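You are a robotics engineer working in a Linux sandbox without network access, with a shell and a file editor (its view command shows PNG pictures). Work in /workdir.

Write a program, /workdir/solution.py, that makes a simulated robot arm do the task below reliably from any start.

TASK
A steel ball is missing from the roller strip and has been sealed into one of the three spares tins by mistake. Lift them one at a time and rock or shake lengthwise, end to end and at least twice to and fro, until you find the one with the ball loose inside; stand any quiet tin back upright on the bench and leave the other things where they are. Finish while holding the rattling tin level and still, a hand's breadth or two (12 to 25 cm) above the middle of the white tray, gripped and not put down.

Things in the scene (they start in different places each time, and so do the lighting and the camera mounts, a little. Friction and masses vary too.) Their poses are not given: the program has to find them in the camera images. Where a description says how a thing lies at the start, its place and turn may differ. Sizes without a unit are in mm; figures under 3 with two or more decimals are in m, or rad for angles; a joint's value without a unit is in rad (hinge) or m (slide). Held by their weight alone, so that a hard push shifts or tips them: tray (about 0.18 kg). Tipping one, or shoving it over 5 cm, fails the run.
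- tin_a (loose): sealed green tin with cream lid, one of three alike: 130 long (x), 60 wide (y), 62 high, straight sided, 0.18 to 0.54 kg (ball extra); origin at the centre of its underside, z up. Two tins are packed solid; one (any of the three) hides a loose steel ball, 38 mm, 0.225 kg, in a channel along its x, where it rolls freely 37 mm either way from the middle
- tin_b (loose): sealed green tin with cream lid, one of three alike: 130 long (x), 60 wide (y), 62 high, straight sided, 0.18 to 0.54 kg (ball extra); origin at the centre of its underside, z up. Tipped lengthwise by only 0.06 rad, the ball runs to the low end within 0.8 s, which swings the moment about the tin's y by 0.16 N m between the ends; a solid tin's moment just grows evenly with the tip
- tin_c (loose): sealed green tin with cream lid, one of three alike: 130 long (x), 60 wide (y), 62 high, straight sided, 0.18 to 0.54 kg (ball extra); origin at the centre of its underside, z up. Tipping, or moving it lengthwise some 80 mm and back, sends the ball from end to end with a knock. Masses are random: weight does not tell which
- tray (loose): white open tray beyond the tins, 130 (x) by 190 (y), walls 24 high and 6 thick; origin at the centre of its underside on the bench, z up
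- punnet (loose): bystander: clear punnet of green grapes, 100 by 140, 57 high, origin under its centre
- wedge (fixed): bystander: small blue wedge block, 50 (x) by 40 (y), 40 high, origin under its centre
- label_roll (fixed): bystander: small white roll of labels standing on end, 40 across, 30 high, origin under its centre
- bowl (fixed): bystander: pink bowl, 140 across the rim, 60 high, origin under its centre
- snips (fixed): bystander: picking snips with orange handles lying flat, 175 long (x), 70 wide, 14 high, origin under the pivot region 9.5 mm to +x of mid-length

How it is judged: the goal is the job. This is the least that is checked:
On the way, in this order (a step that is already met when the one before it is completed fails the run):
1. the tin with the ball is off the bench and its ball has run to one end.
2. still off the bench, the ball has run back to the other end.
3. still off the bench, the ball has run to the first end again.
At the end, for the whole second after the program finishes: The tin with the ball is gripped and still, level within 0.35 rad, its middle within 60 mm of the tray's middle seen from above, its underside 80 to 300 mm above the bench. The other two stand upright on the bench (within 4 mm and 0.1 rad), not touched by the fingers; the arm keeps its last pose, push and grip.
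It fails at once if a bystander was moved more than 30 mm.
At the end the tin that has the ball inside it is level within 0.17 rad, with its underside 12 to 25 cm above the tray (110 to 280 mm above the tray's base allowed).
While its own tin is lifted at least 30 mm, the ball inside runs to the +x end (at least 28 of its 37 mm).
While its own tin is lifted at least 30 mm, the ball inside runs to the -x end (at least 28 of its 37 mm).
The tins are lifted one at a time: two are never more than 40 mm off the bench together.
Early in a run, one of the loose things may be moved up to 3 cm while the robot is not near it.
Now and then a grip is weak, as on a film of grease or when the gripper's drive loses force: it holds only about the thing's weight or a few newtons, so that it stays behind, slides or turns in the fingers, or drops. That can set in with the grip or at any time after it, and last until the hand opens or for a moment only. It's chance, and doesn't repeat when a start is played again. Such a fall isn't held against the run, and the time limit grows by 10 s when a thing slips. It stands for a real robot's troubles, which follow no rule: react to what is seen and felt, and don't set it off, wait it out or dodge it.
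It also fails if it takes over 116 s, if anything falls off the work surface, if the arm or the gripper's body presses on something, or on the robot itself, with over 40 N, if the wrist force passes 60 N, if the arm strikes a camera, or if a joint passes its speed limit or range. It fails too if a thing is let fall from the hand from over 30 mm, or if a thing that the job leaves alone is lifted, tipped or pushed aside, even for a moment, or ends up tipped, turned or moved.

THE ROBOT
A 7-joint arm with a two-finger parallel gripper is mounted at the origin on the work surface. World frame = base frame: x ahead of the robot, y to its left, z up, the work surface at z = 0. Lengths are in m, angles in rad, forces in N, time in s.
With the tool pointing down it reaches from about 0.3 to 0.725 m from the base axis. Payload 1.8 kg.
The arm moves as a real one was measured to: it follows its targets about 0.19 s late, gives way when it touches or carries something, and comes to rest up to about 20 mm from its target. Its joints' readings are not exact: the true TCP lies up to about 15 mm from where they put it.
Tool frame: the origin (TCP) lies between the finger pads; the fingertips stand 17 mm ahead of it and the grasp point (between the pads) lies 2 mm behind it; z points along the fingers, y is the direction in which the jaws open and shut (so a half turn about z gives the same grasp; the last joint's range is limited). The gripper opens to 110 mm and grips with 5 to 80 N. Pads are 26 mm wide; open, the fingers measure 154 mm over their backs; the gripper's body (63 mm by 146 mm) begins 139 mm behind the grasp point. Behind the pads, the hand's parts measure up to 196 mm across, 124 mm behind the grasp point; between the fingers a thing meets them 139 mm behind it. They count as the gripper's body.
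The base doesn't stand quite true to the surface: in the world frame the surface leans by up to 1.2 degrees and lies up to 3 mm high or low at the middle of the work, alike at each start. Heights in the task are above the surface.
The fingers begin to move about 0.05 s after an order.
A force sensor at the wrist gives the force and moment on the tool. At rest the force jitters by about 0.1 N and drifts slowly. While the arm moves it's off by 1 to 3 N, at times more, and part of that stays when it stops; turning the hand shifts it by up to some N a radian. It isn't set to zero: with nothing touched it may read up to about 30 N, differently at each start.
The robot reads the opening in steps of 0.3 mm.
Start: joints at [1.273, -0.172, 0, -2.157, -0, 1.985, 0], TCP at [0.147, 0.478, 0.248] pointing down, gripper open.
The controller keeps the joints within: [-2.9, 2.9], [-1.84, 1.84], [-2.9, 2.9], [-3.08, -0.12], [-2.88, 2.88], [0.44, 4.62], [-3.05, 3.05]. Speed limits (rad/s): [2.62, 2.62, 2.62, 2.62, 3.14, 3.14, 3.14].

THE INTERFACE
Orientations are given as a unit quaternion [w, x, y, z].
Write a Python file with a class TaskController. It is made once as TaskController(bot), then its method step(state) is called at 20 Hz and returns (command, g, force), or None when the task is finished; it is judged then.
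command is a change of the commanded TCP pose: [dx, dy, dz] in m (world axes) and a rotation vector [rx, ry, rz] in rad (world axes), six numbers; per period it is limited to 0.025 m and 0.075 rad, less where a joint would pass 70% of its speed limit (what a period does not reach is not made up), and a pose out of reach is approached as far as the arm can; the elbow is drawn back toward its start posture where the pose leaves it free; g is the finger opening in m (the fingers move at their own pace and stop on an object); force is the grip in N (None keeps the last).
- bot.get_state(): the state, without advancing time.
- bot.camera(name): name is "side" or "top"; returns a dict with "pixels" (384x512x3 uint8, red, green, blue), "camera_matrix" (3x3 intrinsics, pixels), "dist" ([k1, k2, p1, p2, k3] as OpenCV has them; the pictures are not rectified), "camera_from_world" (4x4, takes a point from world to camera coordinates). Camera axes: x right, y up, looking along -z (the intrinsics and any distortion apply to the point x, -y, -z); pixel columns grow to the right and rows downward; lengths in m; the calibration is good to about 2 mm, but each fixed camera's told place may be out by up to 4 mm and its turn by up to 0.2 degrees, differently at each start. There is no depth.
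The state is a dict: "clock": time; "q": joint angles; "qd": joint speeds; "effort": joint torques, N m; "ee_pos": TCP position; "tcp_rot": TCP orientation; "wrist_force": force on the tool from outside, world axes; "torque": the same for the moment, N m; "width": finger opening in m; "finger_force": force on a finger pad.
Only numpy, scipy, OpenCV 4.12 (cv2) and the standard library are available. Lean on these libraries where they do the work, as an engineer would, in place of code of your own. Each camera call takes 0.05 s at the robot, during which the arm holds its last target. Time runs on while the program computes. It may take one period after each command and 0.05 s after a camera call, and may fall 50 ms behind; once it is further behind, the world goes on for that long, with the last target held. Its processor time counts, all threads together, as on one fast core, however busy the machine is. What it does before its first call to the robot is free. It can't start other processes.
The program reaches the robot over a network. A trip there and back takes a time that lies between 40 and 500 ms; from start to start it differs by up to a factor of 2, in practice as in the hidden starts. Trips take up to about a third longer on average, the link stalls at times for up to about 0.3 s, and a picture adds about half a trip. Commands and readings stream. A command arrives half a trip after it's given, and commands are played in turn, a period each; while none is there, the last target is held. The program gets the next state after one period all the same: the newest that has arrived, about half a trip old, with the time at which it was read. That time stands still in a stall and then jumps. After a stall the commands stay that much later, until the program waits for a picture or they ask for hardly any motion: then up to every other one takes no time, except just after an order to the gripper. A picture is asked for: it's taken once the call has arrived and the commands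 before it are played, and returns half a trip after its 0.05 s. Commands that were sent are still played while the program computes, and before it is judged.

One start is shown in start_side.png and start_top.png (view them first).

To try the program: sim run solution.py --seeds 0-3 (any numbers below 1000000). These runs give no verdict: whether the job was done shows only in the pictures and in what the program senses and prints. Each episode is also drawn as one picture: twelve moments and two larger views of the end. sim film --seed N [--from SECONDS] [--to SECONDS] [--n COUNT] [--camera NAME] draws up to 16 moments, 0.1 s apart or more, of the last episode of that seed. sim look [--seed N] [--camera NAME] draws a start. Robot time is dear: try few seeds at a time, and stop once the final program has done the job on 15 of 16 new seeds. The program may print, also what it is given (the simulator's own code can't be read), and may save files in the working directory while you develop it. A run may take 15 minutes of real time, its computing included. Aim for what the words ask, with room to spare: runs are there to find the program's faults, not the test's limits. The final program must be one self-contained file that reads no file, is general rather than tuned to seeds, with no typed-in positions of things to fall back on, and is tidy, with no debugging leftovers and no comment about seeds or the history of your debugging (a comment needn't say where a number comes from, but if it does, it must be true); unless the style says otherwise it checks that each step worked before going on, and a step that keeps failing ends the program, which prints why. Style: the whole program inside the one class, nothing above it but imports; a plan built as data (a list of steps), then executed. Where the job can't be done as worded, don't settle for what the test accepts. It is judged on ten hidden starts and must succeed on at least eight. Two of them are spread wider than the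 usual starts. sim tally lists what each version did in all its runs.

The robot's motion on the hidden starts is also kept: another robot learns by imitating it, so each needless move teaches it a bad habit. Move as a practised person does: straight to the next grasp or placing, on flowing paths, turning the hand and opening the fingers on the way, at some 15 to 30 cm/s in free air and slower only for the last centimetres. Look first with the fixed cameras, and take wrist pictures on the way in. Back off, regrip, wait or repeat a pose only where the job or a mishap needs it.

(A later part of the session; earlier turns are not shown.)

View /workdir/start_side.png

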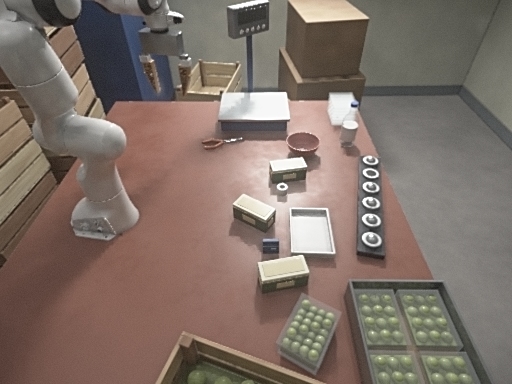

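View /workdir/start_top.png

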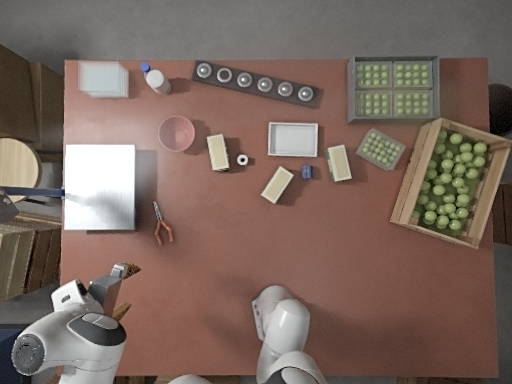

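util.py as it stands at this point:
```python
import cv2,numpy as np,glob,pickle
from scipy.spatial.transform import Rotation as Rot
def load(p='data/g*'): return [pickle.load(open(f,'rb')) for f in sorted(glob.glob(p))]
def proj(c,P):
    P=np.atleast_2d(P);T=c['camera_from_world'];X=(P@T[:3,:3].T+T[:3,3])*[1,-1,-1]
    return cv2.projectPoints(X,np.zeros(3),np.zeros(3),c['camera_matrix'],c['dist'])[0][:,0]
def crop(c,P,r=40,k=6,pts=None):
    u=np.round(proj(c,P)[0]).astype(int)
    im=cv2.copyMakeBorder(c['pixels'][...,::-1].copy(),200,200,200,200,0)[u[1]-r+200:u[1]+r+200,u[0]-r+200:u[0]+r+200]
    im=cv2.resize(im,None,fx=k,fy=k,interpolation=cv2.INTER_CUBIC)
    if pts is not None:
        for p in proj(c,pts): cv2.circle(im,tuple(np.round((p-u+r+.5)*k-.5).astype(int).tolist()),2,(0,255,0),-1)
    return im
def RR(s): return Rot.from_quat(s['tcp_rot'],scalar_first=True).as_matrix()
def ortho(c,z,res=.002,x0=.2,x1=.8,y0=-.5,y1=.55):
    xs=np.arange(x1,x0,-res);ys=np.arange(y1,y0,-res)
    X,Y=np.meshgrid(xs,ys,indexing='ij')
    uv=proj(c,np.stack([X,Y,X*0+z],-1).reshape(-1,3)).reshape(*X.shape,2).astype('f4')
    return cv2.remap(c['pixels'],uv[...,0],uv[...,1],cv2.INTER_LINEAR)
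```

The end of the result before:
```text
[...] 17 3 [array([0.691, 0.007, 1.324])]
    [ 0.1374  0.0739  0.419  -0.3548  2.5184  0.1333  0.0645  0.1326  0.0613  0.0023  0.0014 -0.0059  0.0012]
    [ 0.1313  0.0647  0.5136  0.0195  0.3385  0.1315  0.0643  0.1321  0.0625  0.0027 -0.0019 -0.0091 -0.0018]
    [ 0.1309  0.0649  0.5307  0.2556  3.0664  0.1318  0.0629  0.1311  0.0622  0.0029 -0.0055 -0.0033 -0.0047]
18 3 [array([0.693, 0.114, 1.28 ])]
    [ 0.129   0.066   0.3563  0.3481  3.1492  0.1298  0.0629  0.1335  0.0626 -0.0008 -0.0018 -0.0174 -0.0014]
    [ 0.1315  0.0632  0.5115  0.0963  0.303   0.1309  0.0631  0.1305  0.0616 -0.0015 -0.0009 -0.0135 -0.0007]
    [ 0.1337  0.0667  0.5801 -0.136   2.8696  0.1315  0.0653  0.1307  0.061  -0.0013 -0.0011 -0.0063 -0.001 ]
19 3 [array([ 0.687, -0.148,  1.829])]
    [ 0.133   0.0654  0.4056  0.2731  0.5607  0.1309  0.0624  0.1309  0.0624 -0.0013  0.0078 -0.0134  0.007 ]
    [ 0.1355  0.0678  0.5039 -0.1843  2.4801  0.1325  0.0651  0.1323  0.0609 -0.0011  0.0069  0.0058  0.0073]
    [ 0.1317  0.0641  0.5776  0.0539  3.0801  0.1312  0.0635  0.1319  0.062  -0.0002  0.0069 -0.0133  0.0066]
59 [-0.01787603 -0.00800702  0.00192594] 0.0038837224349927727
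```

```bash
cd /workdir; cat > ex_body.py <<'E'
import time
class TaskController:
    def __init__(s,bot):
        s.bot=bot;s.st=bot.get_state();s.log=[];s.pics=[];s.tag=''
        s.p=s.st['ee_pos'].copy();s.R=Rot.from_quat(s.st['tcp_rot'],scalar_first=True)
        s.x=np.r_[s.p,1.273,0.];s.g=.11;s.f=60;s.gen=s.run()
    def step(s,st):
        s.st=st
        try: next(s.gen)
        except StopIteration:
            pickle.dump(dict(log=s.log,pics=s.pics),open(f'data/e{time.time_ns()}.pkl','wb'));return None
        R=Rot.from_euler('ZYX',[s.x[3],s.x[4],np.pi]);c=np.r_[s.x[:3]-s.p,(R*s.R.inv()).as_rotvec()]
        s.p=s.x[:3].copy();s.R=R;s.log.append(dict(st,x=s.x.copy(),tag=s.tag,g=s.g))
        return c,s.g,s.f
    def go(s,x,T):
        a=s.x.copy();n=int(T*20)
        for i in range(1,n+1):
            u=i/n;s.x=a+(np.array(x)-a)*u*u*(3-2*u);yield
    def wait(s,T):
        for i in range(int(T*20)):yield
    def pic(s):
        d={n:s.bot.camera(n) for n in('top','side')};d['state']=s.bot.get_state();d['tag']=s.tag;s.pics.append(d);return d
    def run(s):
        c=s.pic()['top']
        T=sorted([refine(c,q,.064,.13,.06)[0] for q in blobs(c,.062)['tin']],key=lambda p:-p[1])
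        for k,(x,y,a) in enumerate(T):
            a=(a-np.arctan2(y,x)+np.pi/2)%np.pi-np.pi/2+np.arctan2(y,x);print(x,y,a)
            s.tag='go';yield from s.go([x,y,.13,a,0],2);yield from s.wait(.8);s.pic()
            s.tag='down';yield from s.go([x,y,.045,a,0],1);yield from s.wait(.8);s.pic()
            s.tag='close';s.g=.0;yield from s.wait(1.2)
            s.tag='lift';yield from s.go([x,y,.135,a,0],.8);yield from s.wait(.8);s.pic()
            s.tag='rock'
            for t,d in[(.22,.4),(-.22,.6),(.22,.6),(-.22,.6),(0,.4)]:
                yield from s.go([x,y,.135,a,t],d);yield from s.wait(.4)
            s.tag='place';yield from s.go([x,y,.06,a,0],.8);yield from s.go([x,y,.035,a,0],1);yield from s.wait(.5)
            s.tag='open';s.g=.11;yield from s.wait(.8)
            s.tag='up';yield from s.go([x,y,.13,a,0],.7)
        s.tag='go';yield from s.go([.66,0,.22,0,0],2);yield from s.wait(.8);s.pic()
E
(cat util.py; sed -e '/^from util/d' -e '/^if __name__/,$d' v.py; cat ex_body.py) > ex.py; sim run ex.py --seeds 10
```

```text
seed 10: ran (60.45 s)
  peaks (forces smoothed over 0.04 s; joint_speed as a share of its limit): {'wrist_N': 10.71, 'joint_speed': 0.45}
  printed:
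    0.46748177251346706 0.2425242303907146 -0.35232073777204387
    0.449118607962365 0.04138378570716333 0.5876655163026216
    0.40921520429286884 -0.3344796242479937 -0.5776591654185628
seed 10 drawn, picture: /workdir/pics/film_21_10.png
1 run
```

```bash
cd /workdir; python3 -c "import matplotlib" ; cat > pl.py <<'E'
from util import *
def plot(rows,t,fn='m.png',W=1900,H=190,tags=None):
    out=[]
    for name,Y in rows:
        Y=np.array(Y,float).reshape(len(t),-1);im=np.full((H,W,3),255,'u1');lo,hi=np.nanmin(Y),np.nanmax(Y);hi+=1e-9
        X=60+(t-t[0])/(t[-1]-t[0])*(W-70);fy=lambda v:H-8-(v-lo)/(hi-lo)*(H-16)
        st=10**np.floor(np.log10((hi-lo)/2.5));st*=1 if (hi-lo)/st<9 else 2 if (hi-lo)/st<16 else 5
        for v in np.arange(np.ceil(lo/st)*st,hi,st):
            cv2.line(im,(60,int(fy(v))),(W,int(fy(v))),(220,)*3);cv2.putText(im,f'{v:.3g}' if abs(v)>1e-9 else '0',(2,int(fy(v))+4),0,.4,(0,0,0))
        if tags:
            for i in range(1,len(t)):
                if tags[i]!=tags[i-1]: cv2.line(im,(int(X[i]),0),(int(X[i]),H),(200,)*3);cv2.putText(im,f'{tags[i][:6]}' if len(out)%2 else f'{t[i]:.1f}',(int(X[i]),H-2),0,.38,(0,0,0))
        for k in range(Y.shape[1]): cv2.polylines(im,[np.c_[X,fy(Y[:,k])].astype('i4')],False,[(0,0,255),(0,160,0),(255,0,0),(0,0,0)][k%4],1,cv2.LINE_AA)
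        cv2.putText(im,name,(65,14),0,.5,(0,0,0));im[-1]=0;out.append(im)
    cv2.imwrite(fn,np.vstack(out))
def arr(L):
    d={k:np.array([l[k] for l in L]) for k in L[0]};d['R']=Rot.from_quat(d['tcp_rot'],scalar_first=True)
    d['eul']=(d['R']*Rot.from_euler('x',np.pi)).as_euler('ZYX');return d
E
python3 -c "
from pl import *
e=load('data/e*')[-1];d=arr(e['log']);t=np.arange(len(d['clock']))*.05
F=d['wrist_force']-d['wrist_force'][0];M=d['torque']-d['torque'][0]
plot([('z',np.c_[d['x'][:,2],d['ee_pos'][:,2]]),('err',np.clip(d['ee_pos']-d['x'][:,:3],-.02,.02)),('pitch',np.c_[d['x'][:,4],d['eul'][:,1:]]),('yawerr',np.clip(d['eul'][:,0]-d['x'][:,3],-.05,.05)),('F',F),('M world',M),('M tool',d['R'].inv().apply(d['torque'])),('w',d['width']),('ff',d['finger_force']),('clk',d['clock']-t)],t,tags=list(d['tag']))
o=[]
for p in e['pics'][1:]:
  s=p['state'];R=RR(s);P=s['ee_pos'];w=s['width']/2
  pts=np.array([[x,y,z] for x in(-.013,.013) for y in(-w,w) for z in(.017,)])@R.T+P
  o.append(np.hstack([crop(p[n],P+[0,0,.02],r=48,k=4,pts=pts) for n in('top','side')]))
cv2.imwrite('m2.png',np.vstack([np.hstack(o[i:i+2]) for i in range(0,10,2)]))
"
```

View /workdir/m.png

View /workdir/m2.png

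```text
Traceback (most recent call last):
  File "<string>", line 1, in <module>
    import matplotlib
ModuleNotFoundError: No module named 'matplotlib'
```

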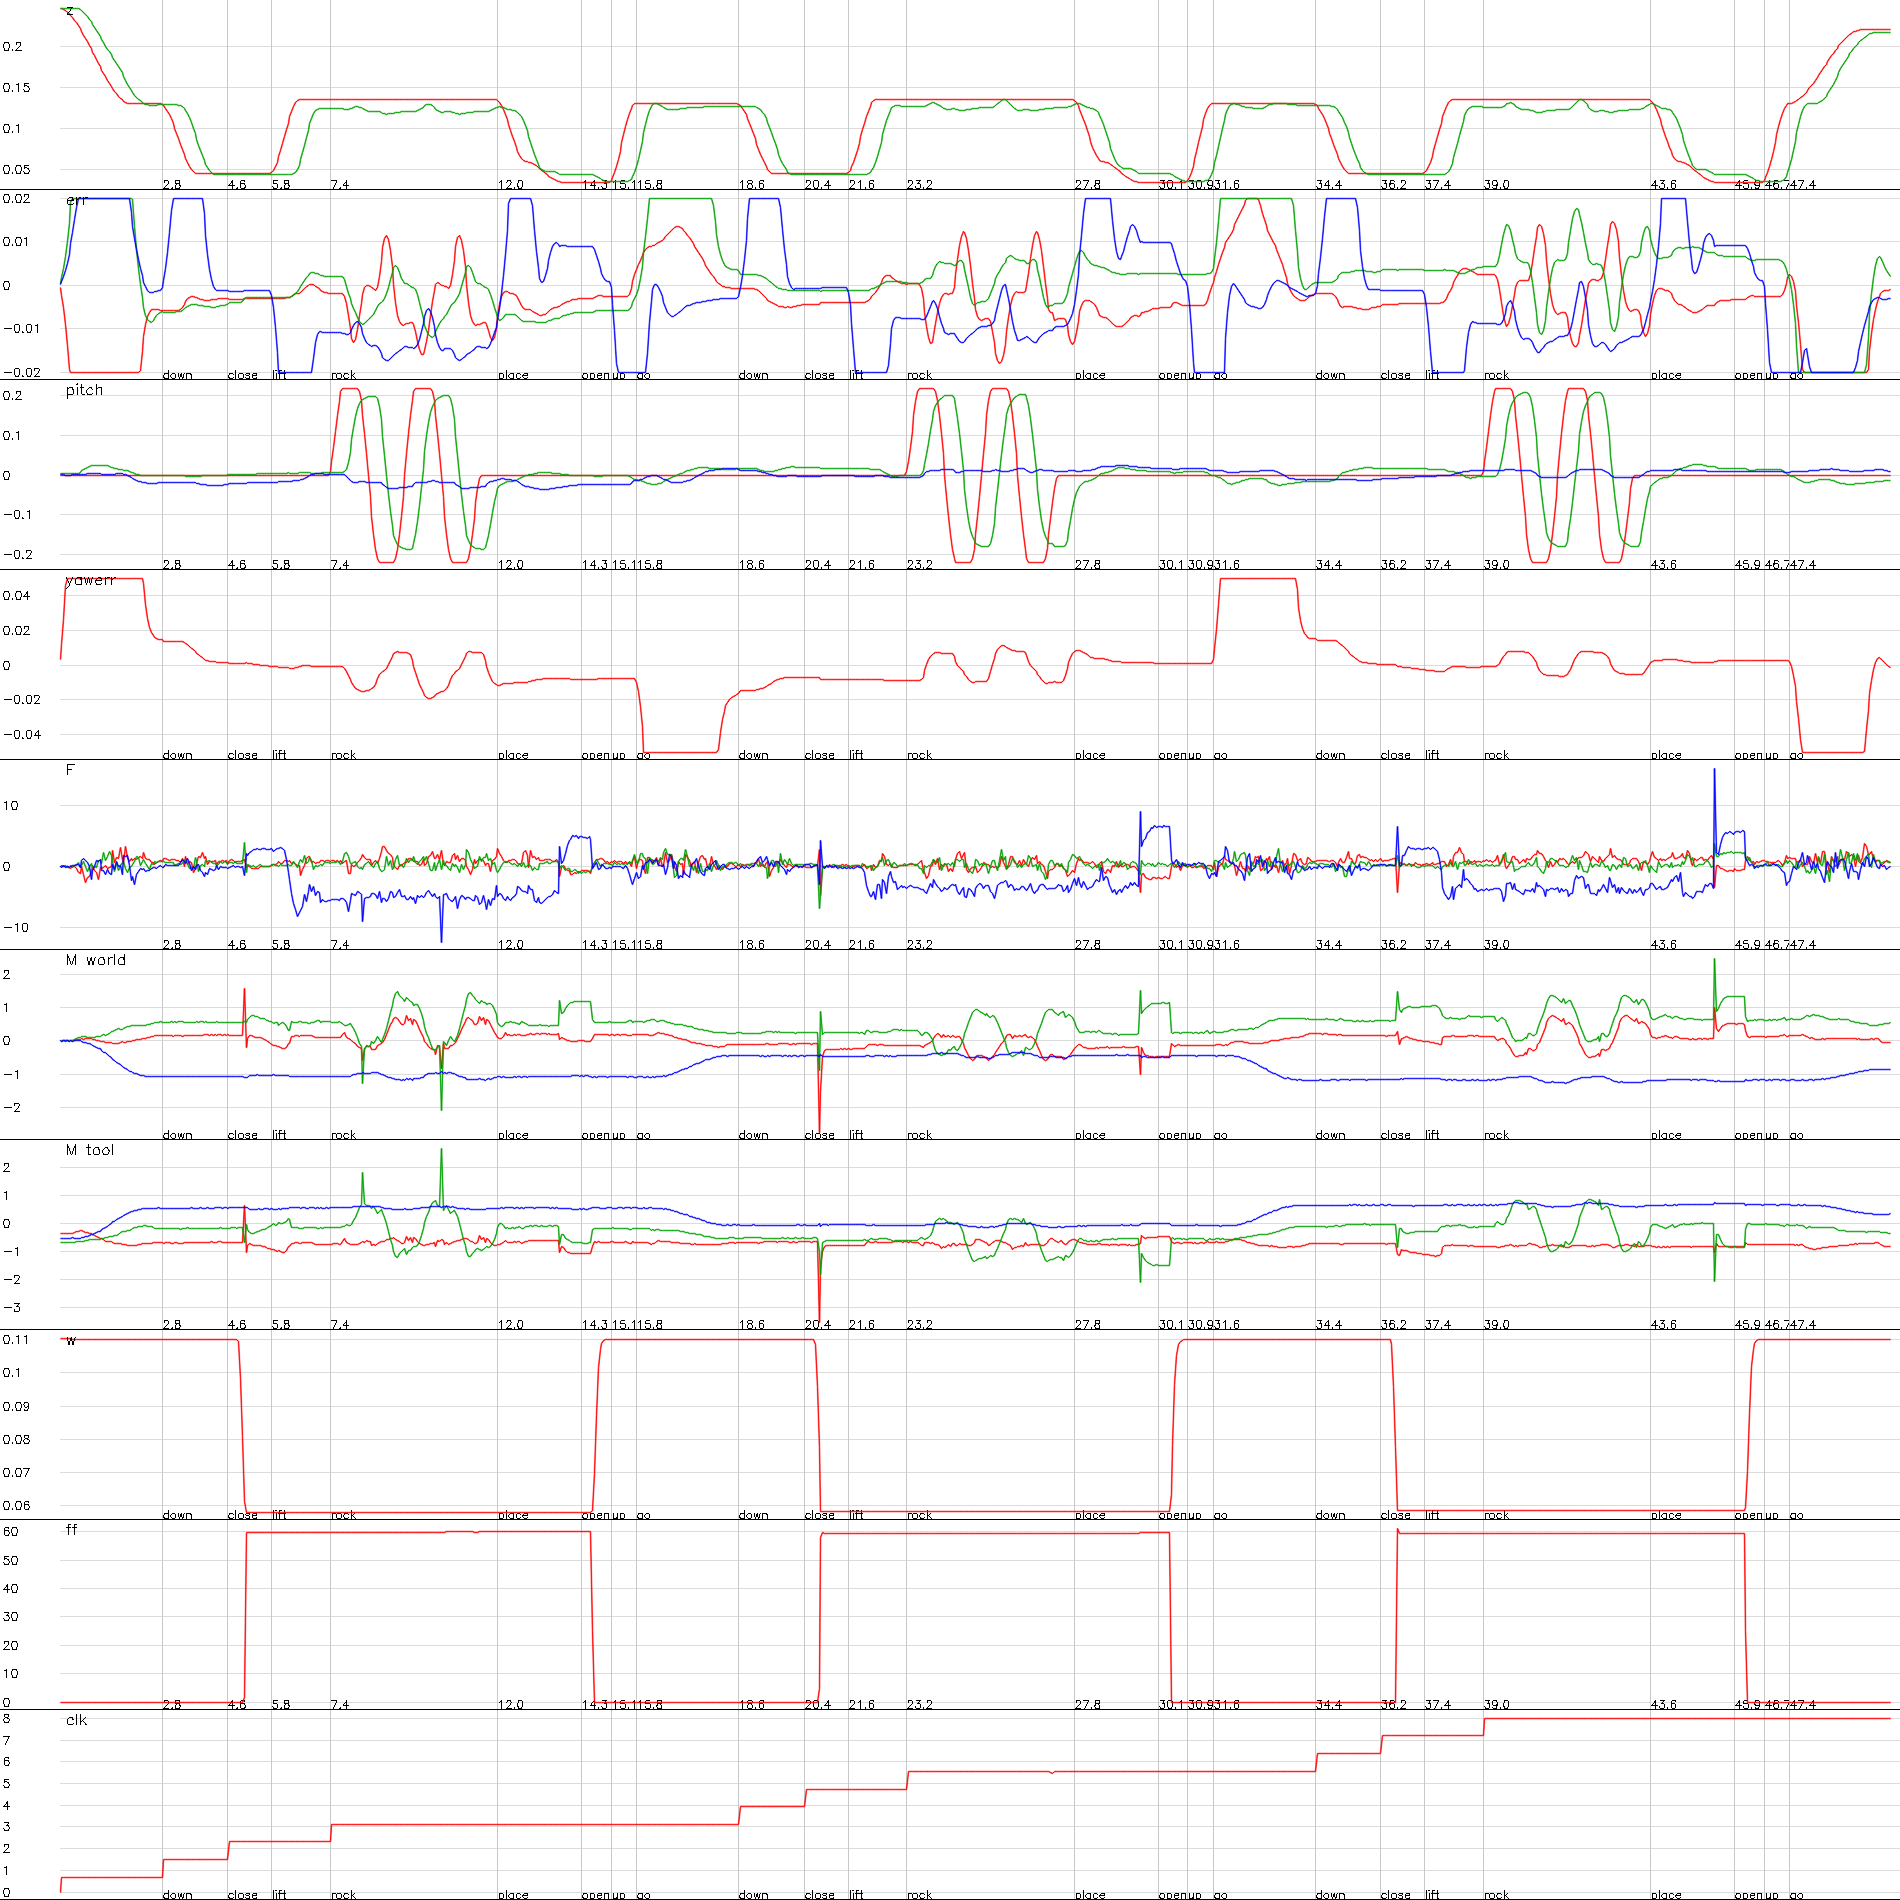

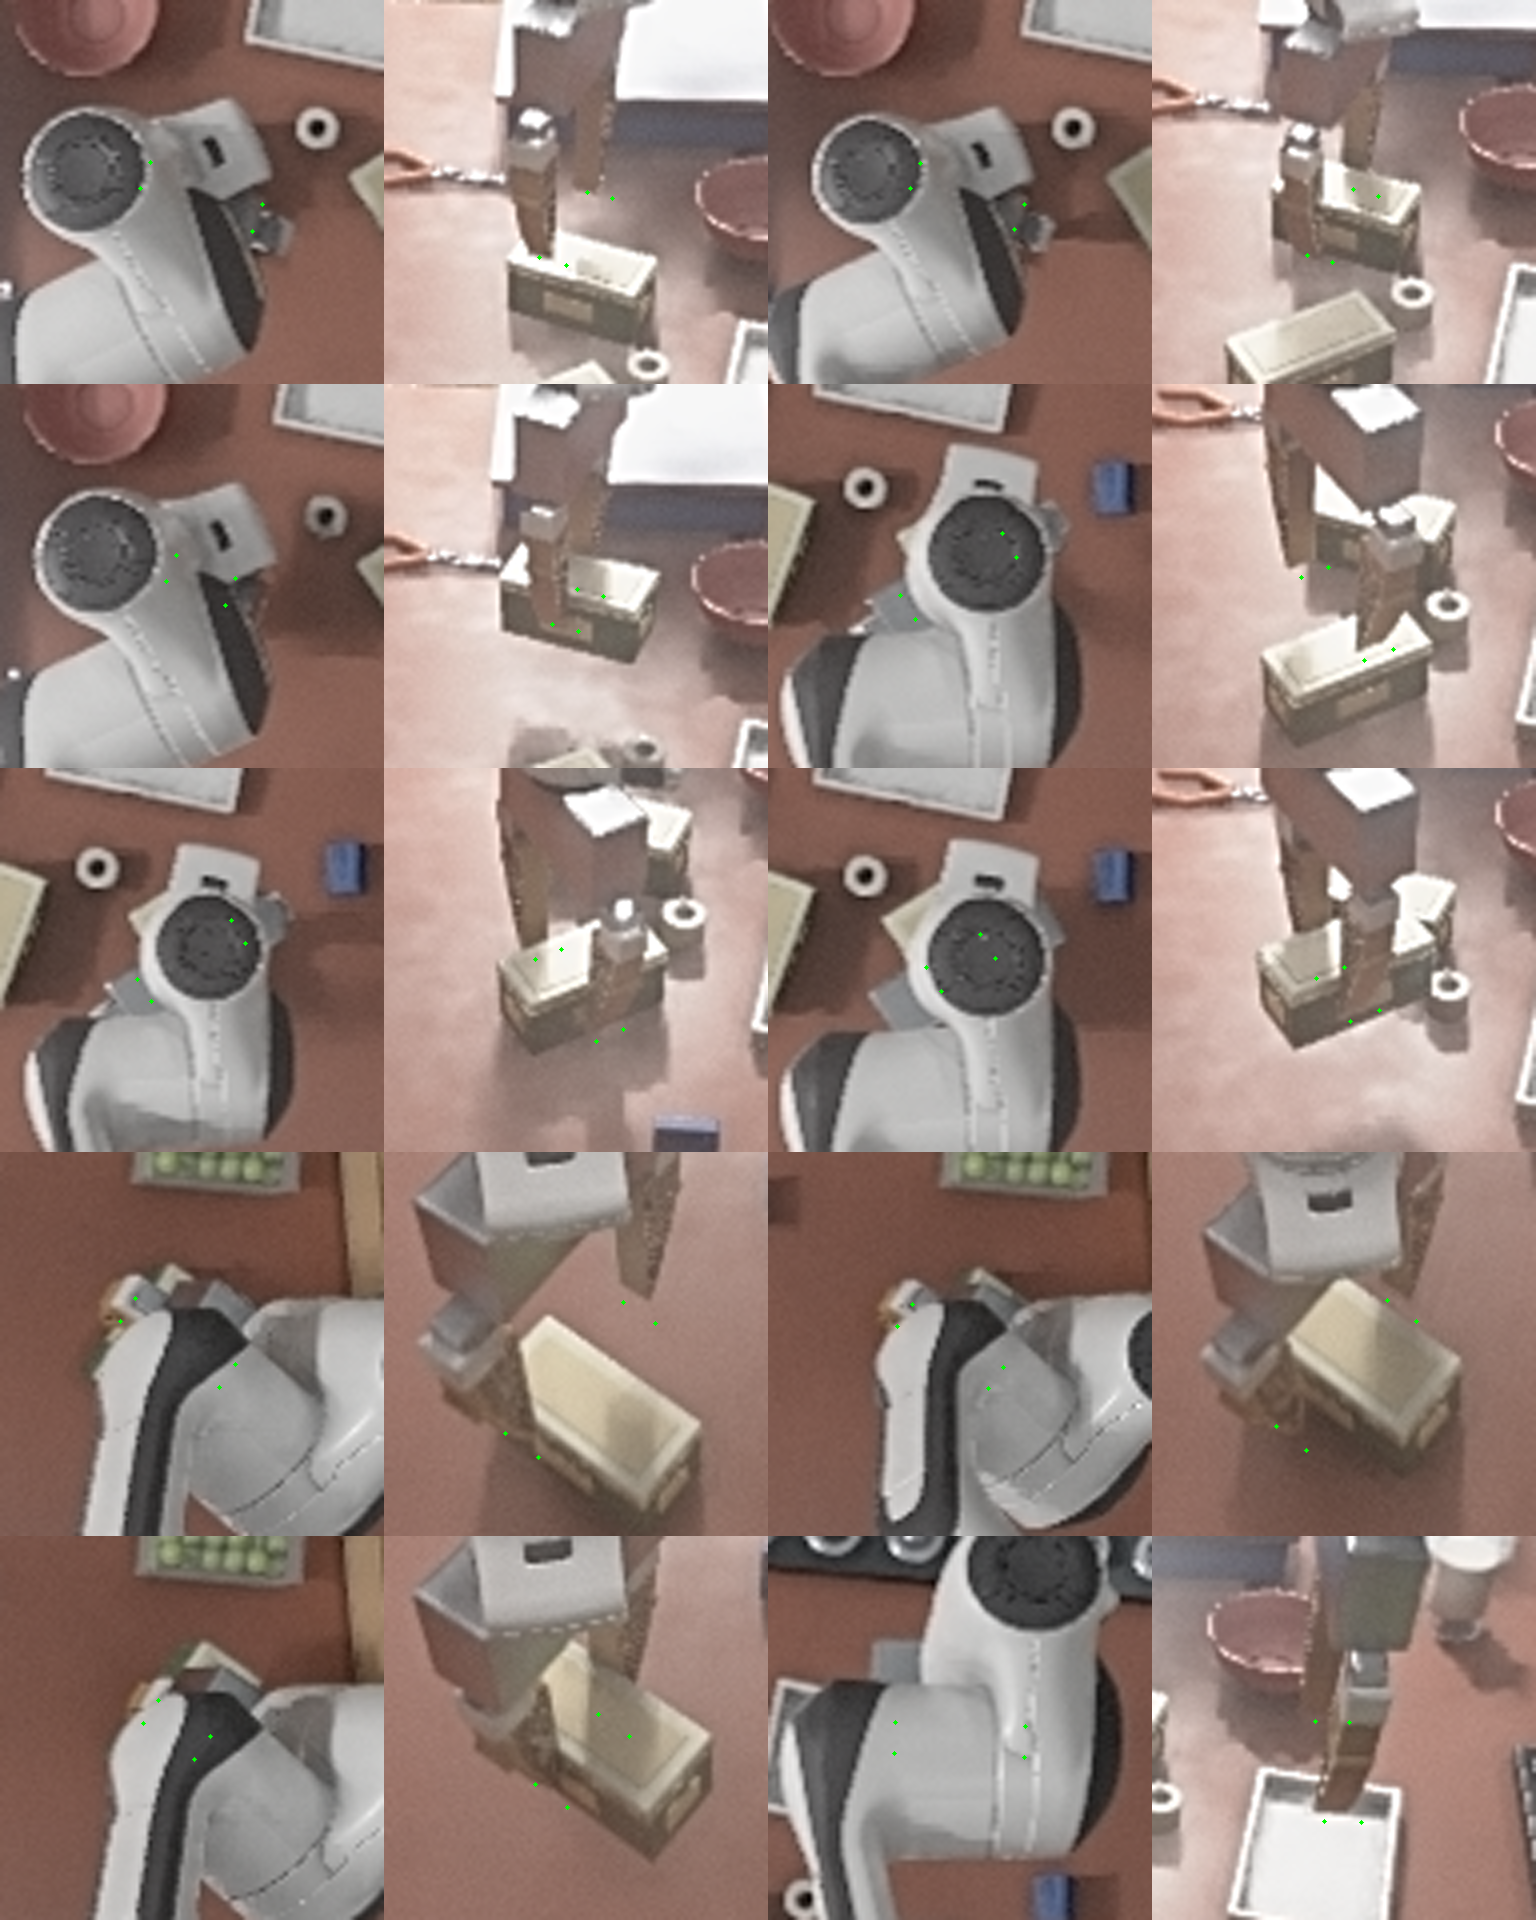

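```bash
cd /workdir; python3 -c "
from pl import *
np.set_printoptions(suppress=True,linewidth=200,precision=3)
e=load('data/e*')[-1];d=arr(e['log'])
idx=np.where(d['tag']=='rock')[0];segs=np.split(idx,np.where(np.diff(idx)>1)[0]+1)
I=np.concatenate([np.arange(s[0]-10,s[-1]+12) for s in segs]);t=np.arange(len(I))*.05
ey=d['R'].as_matrix()[:,:,1]*-1;ex=d['R'].as_matrix()[:,:,0]
My=(d['torque']*ey).sum(1);th=d['eul'][:,1];res=[];Fx=[]
acc=np.gradient(np.gradient(d['ee_pos'],axis=0),axis=0)/.0025;ax=(acc*ex).sum(1);al=np.gradient(np.gradient(th))/.0025
r2=[]
for s in segs:
  i=np.arange(s[0]-10,s[-1]+12);A=np.c_[i*0+1,th[i]];k=np.linalg.lstsq(A,My[i])[0];print(k);res.append(My[i]-A@k)
  A=np.c_[i*0+1,th[i],ax[i],al[i],np.gradient(th)[i]/.05];k=np.linalg.lstsq(A,np.clip(My[i],*np.percentile(My[i],[2,98])))[0];print(k);r2.append(My[i]-A@k)
plot([('th',th[I]),('My',My[I]),('res',np.clip(np.concatenate(res),-.3,.3)),('res2',np.clip(np.concatenate(r2),-.3,.3)),('ax',ax[I]),('al',al[I]),('F',d['R'].inv().apply(d['wrist_force']-d['wrist_force'][0])[I]),('w',d['width'][I])],t,H=230)
print(np.diff(d['clock'])[:80])
"
```

View /workdir/m.png

```text
[ 0.165 -4.538]
[ 0.187 -3.854  0.512  0.034 -0.102]
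[ 0.604 -3.619]
[ 0.604 -3.372  0.375  0.022  0.014]
[ 0.11 -4.16]
[ 0.108 -3.944  0.413  0.026  0.001]
[0.742 0.05  0.05  0.05  0.05  0.05  0.05  0.05  0.05  0.05  0.05  0.05  0.05  0.05  0.05  0.05  0.05  0.05  0.05  0.05  0.05  0.05  0.05  0.05  0.05  0.05  0.05  0.05  0.05  0.05  0.05  0.05  0.05
 0.05  0.05  0.05  0.05  0.05  0.05  0.05  0.05  0.05  0.05  0.05  0.05  0.05  0.05  0.05  0.05  0.05  0.05  0.05  0.05  0.05  0.05  0.05  0.858 0.05  0.05  0.05  0.05  0.05  0.05  0.05  0.05  0.05
 0.05  0.05  0.05  0.05  0.05  0.05  0.05  0.05  0.05  0.05  0.05  0.05  0.05  0.05 ]
```

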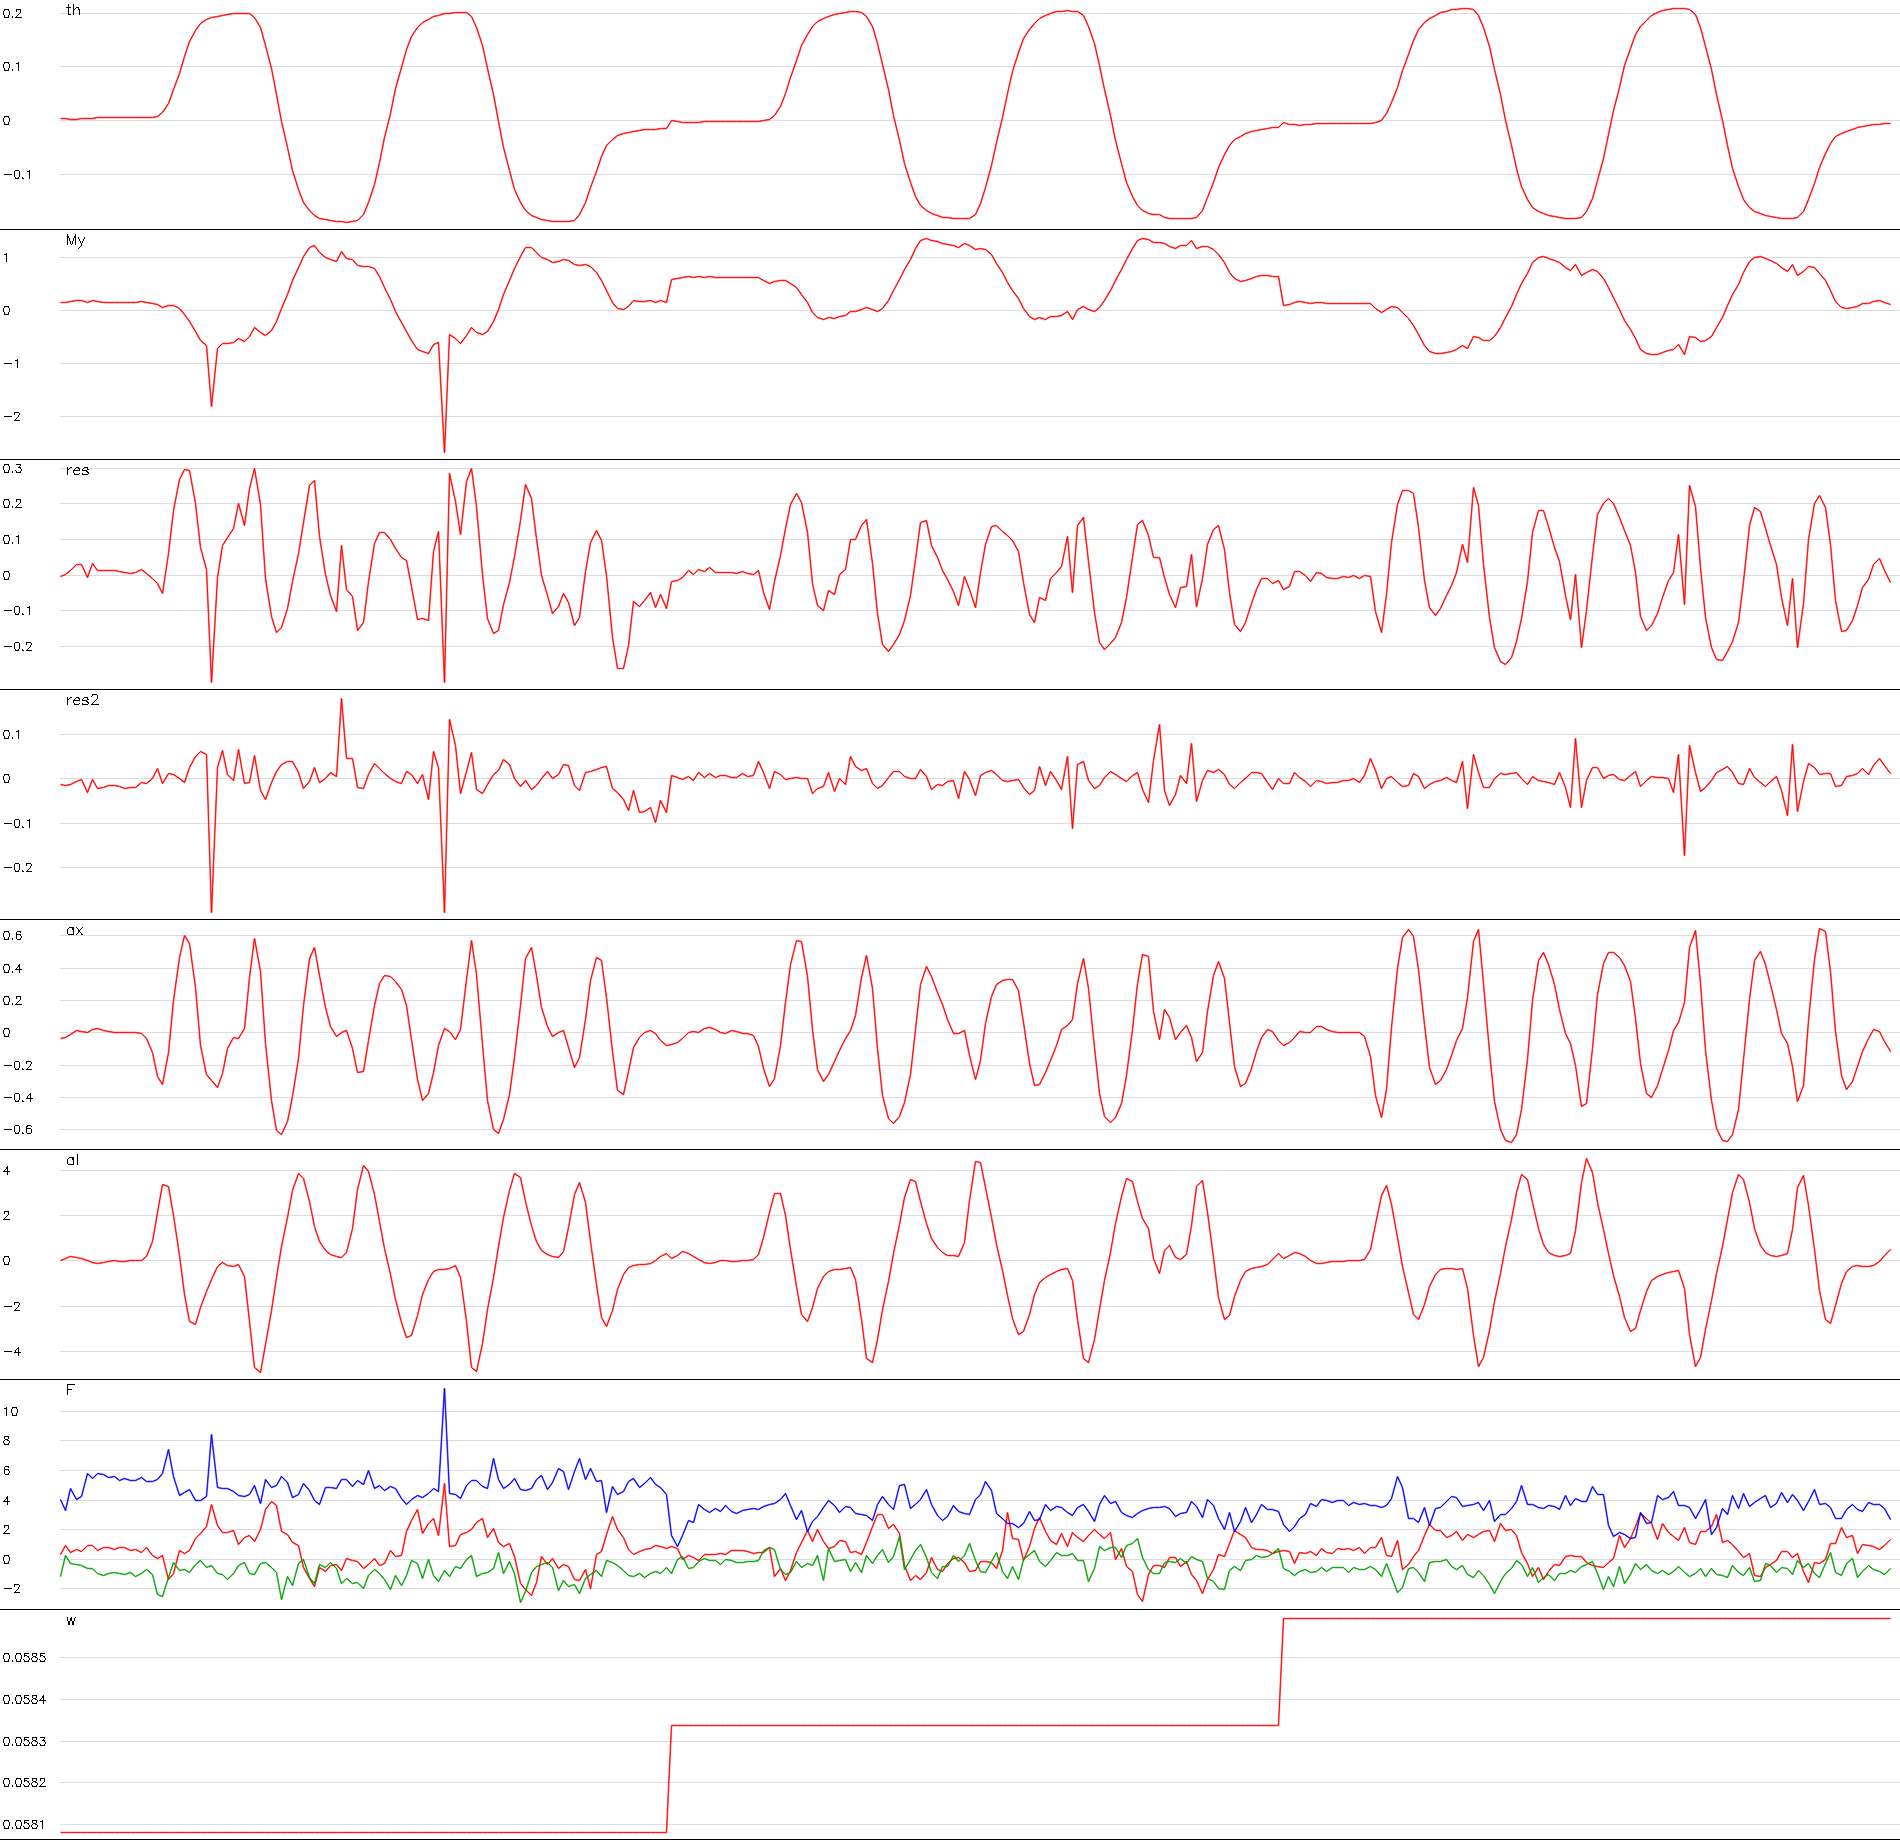

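```bash
cd /workdir; cat > b.py <<'E'
from pl import *
from scipy.optimize import least_squares
np.set_printoptions(suppress=True,linewidth=200,precision=3)
e=load('data/e*')[0];d=arr(e['log'])
idx=np.where(d['tag']=='rock')[0];segs=np.split(idx,np.where(np.diff(idx)>1)[0]+1)
ey=d['R'].as_matrix()[:,:,1]*-1;ex=d['R'].as_matrix()[:,:,0]
My=(d['torque']*ey).sum(1);th=d['eul'][:,1]
d2=lambda v:np.concatenate([v[:1]*0,np.diff(v,2,axis=0),v[:1]*0])/.0025
ax=(d2(d['ee_pos'])*ex).sum(1);al=d2(th)
for s in segs:
  i=np.arange(s[0]+12,s[-1]);b=v=0;B=[]
  for j in range(s[0],s[-1]):
    a=5/7*(9.81*np.sin(th[j])-ax[j]);free=not(abs(b)>=.037 and a*b>0)
    if j>=i[0]:B.append((b,a*free))
    for _ in range(5):
      v+=a*.01;b+=v*.01
      if abs(b)>=.037:b=np.sign(b)*.037;v=0
  B=np.array(B)*.225
  for C in(B*[9.81,.25],(B@[9.81,.25])[:,None],B[:,:1]*9.81):
    A=np.c_[i*0+1,th[i],ax[i],al[i],C];r=least_squares(lambda k:A@k-My[i],np.linalg.lstsq(A,My[i])[0],loss='cauchy',f_scale=.02)
    print(r.x,np.median(abs(r.fun)))
  print()
E
python3 b.py
python3 - <<'E'
s=open('/workdir/ex.py').read()
s=s[:s.index('    def run(s):')]+'''    def run(s):
        s.g=0.;s.f=20
        for x,y,a in[(.33,.3,0.3),(.59,.24,0.),(.33,-.1,0),(.66,-.15,0),(.53,-.24,-1.2)]:
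            s.tag='go';yield from s.go([x,y,.12,a,0],1.5);yield from s.go([x,y,.04,a,0],.7);yield from s.wait(.5)
            f=s.st['wrist_force'][2];s.tag='touch'
            while s.st['wrist_force'][2]-f<4 and s.x[2]>-.02:
                s.x[2]-=.0012;yield
            d=s.pic();print(d['state']['ee_pos'],d['state']['wrist_force'][2]-f)
            yield from s.go([x,y,.12,a,0],.6)
'''
open('/workdir/ex2.py','w').write(s)
E
sim run ex2.py --seeds 10
python3 -c "
from util import *
e=load('data/e*')[-1];o=[]
for p in e['pics']:
  s=p['state'];R=RR(s);P=s['ee_pos']
  pts=np.array([[x,0,.017] for x in(-.013,.013)])@R.T+P
  o.append(crop(p['side'],P+[0,0,.0],r=25,k=12,pts=pts))
cv2.imwrite('m2.png',np.vstack([np.hstack(o[:3]),np.hstack(o[3:]+[o[0]*0])]))
D=load();o=[]
for d in D:
  s=d['state'];R=RR(s);p=s['ee_pos']
  pts=np.array([[x,y,z] for x in(-.013,.013) for y in(-.055,.055) for z in(.017,)])@R.T+p
  o.append(crop(d['top'],p+[0,0,-.017],r=26,k=7,pts=pts))
cv2.imwrite('m.png',np.vstack([np.hstack(o[i:i+5]) for i in range(0,20,5)]))
"
```

View /workdir/m2.png

View /workdir/m.png

```text
[ 0.198 -4.194  0.382  0.021  0.704  0.236] 0.014270145841493331
[ 0.198 -4.354  0.414  0.02   0.916] 0.012010579197075932
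[ 0.198 -4.115  0.376  0.022  0.622] 0.01505973597467547

[ 0.602 -3.316  0.375  0.026 -0.063  0.034] 0.007674252104093587
[ 0.601 -3.292  0.373  0.026 -0.083] 0.009384273665232312
[ 0.602 -3.307  0.374  0.026 -0.073] 0.008216190422659586

[ 0.11  -3.953  0.389  0.026 -0.049  0.043] 0.006338440867041106
[ 0.109 -3.922  0.387  0.027 -0.066] 0.007249114881786256
[ 0.11  -3.94   0.387  0.027 -0.064] 0.006374565452542891

seed 10: ran (28.03 s)
  peaks (forces smoothed over 0.04 s; joint_speed as a share of its limit): {'wrist_N': 14.96, 'joint_speed': 0.44}
  printed:
    [0.32912786 0.2961276  0.02089637] 11.063423924302588
    [0.58586474 0.23857532 0.02050624] 8.148805559642753
    [ 0.32729198 -0.09774553  0.02558334] 14.026393813492696
    [ 0.65538383 -0.14750052  0.02536247] 8.048604697722261
    [ 0.52522625 -0.23761056  0.02712319] 8.593227805013498
seed 10 drawn, picture: /workdir/pics/film_22_10.png
1 run
```

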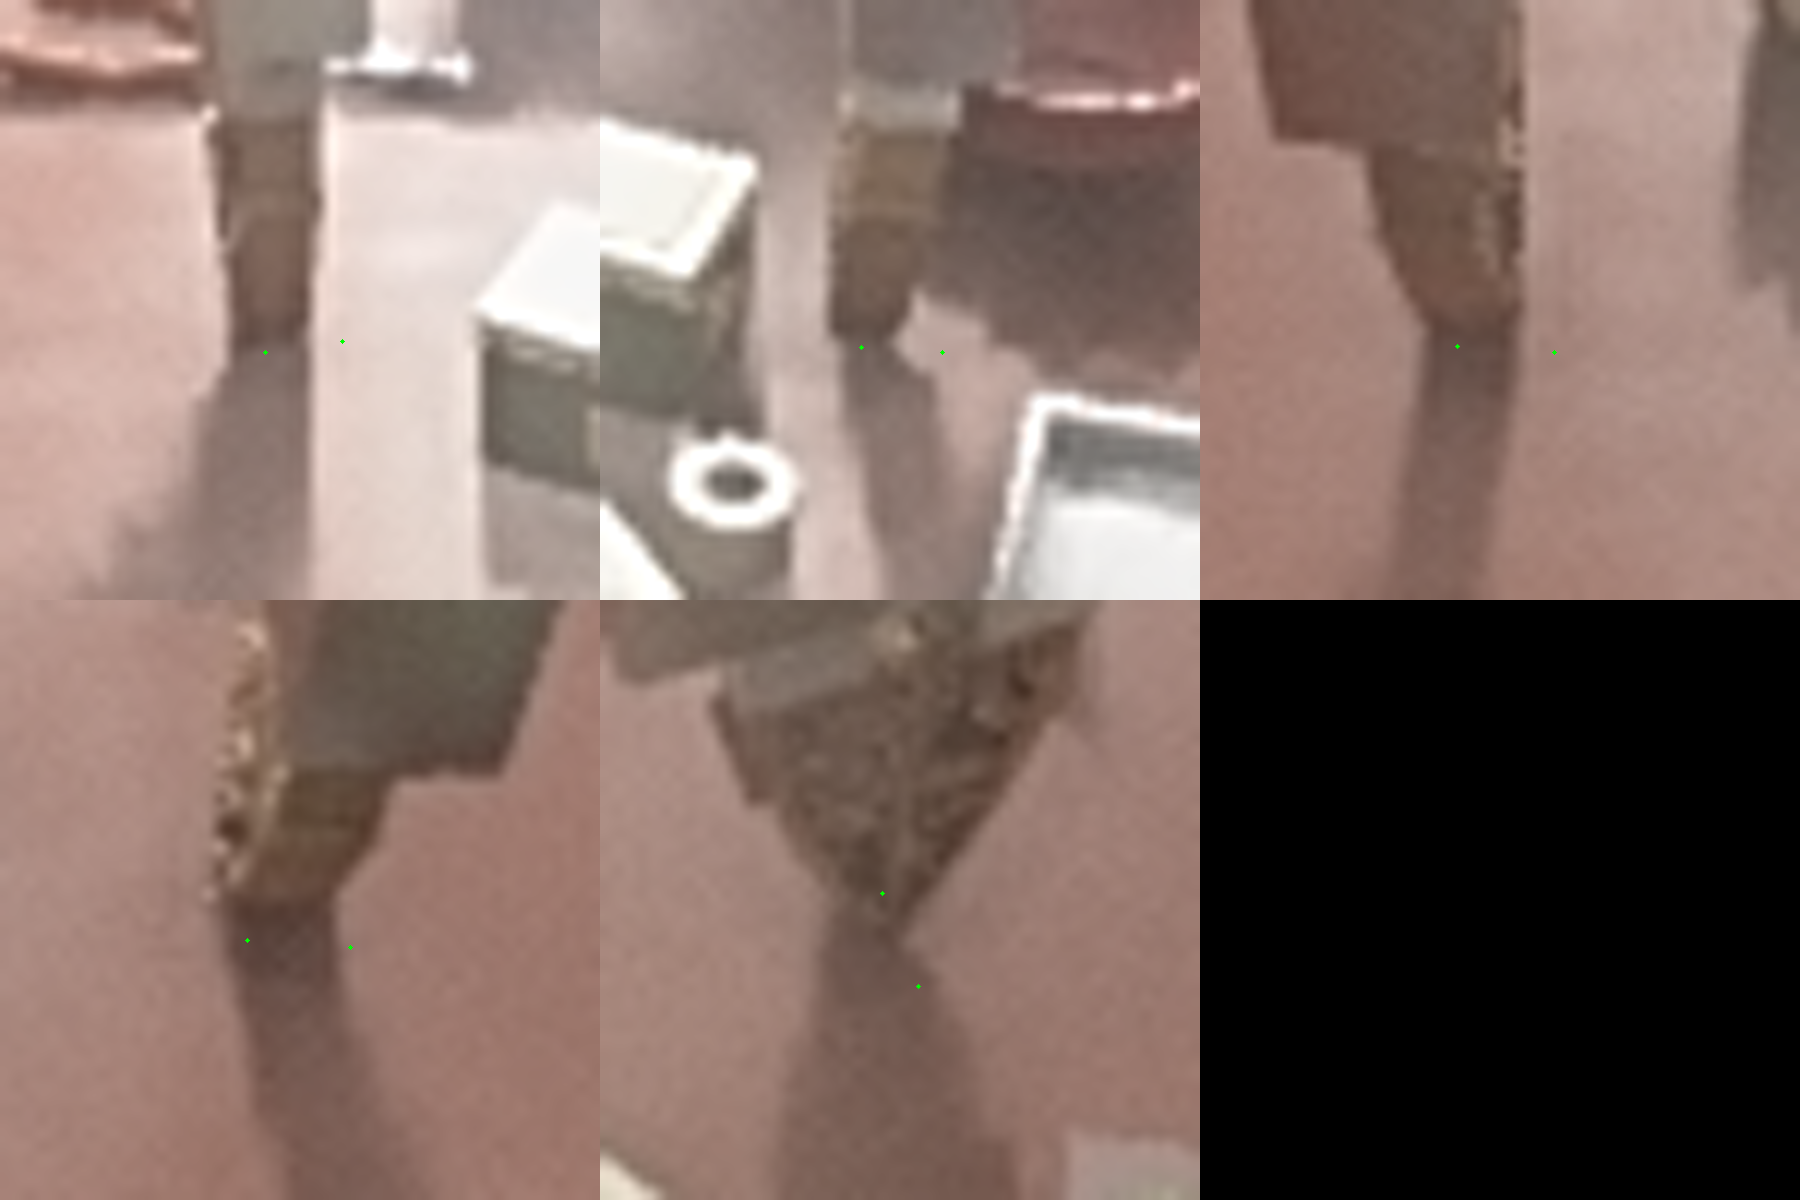

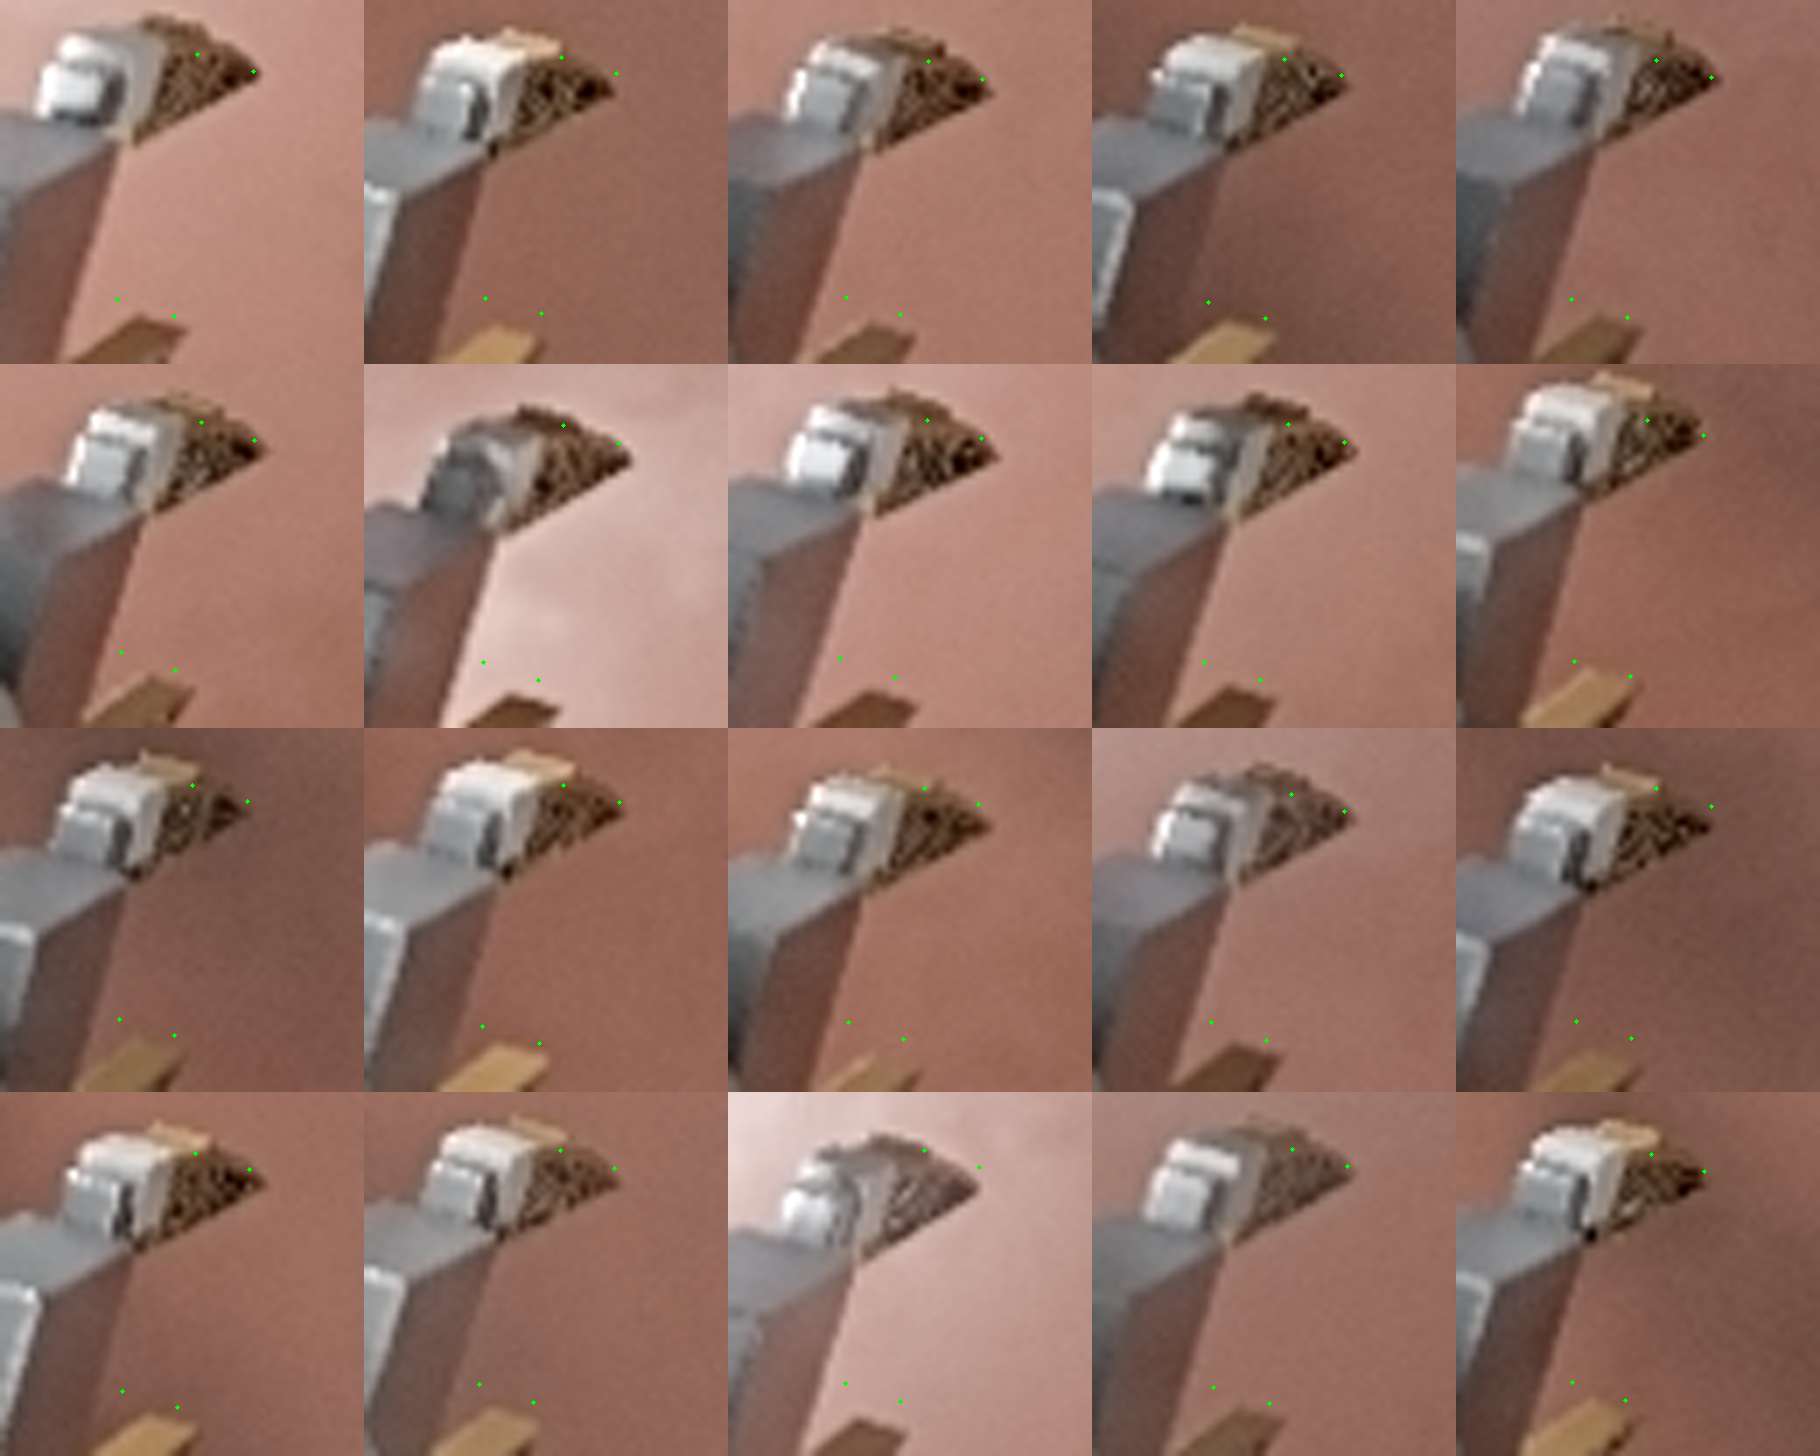

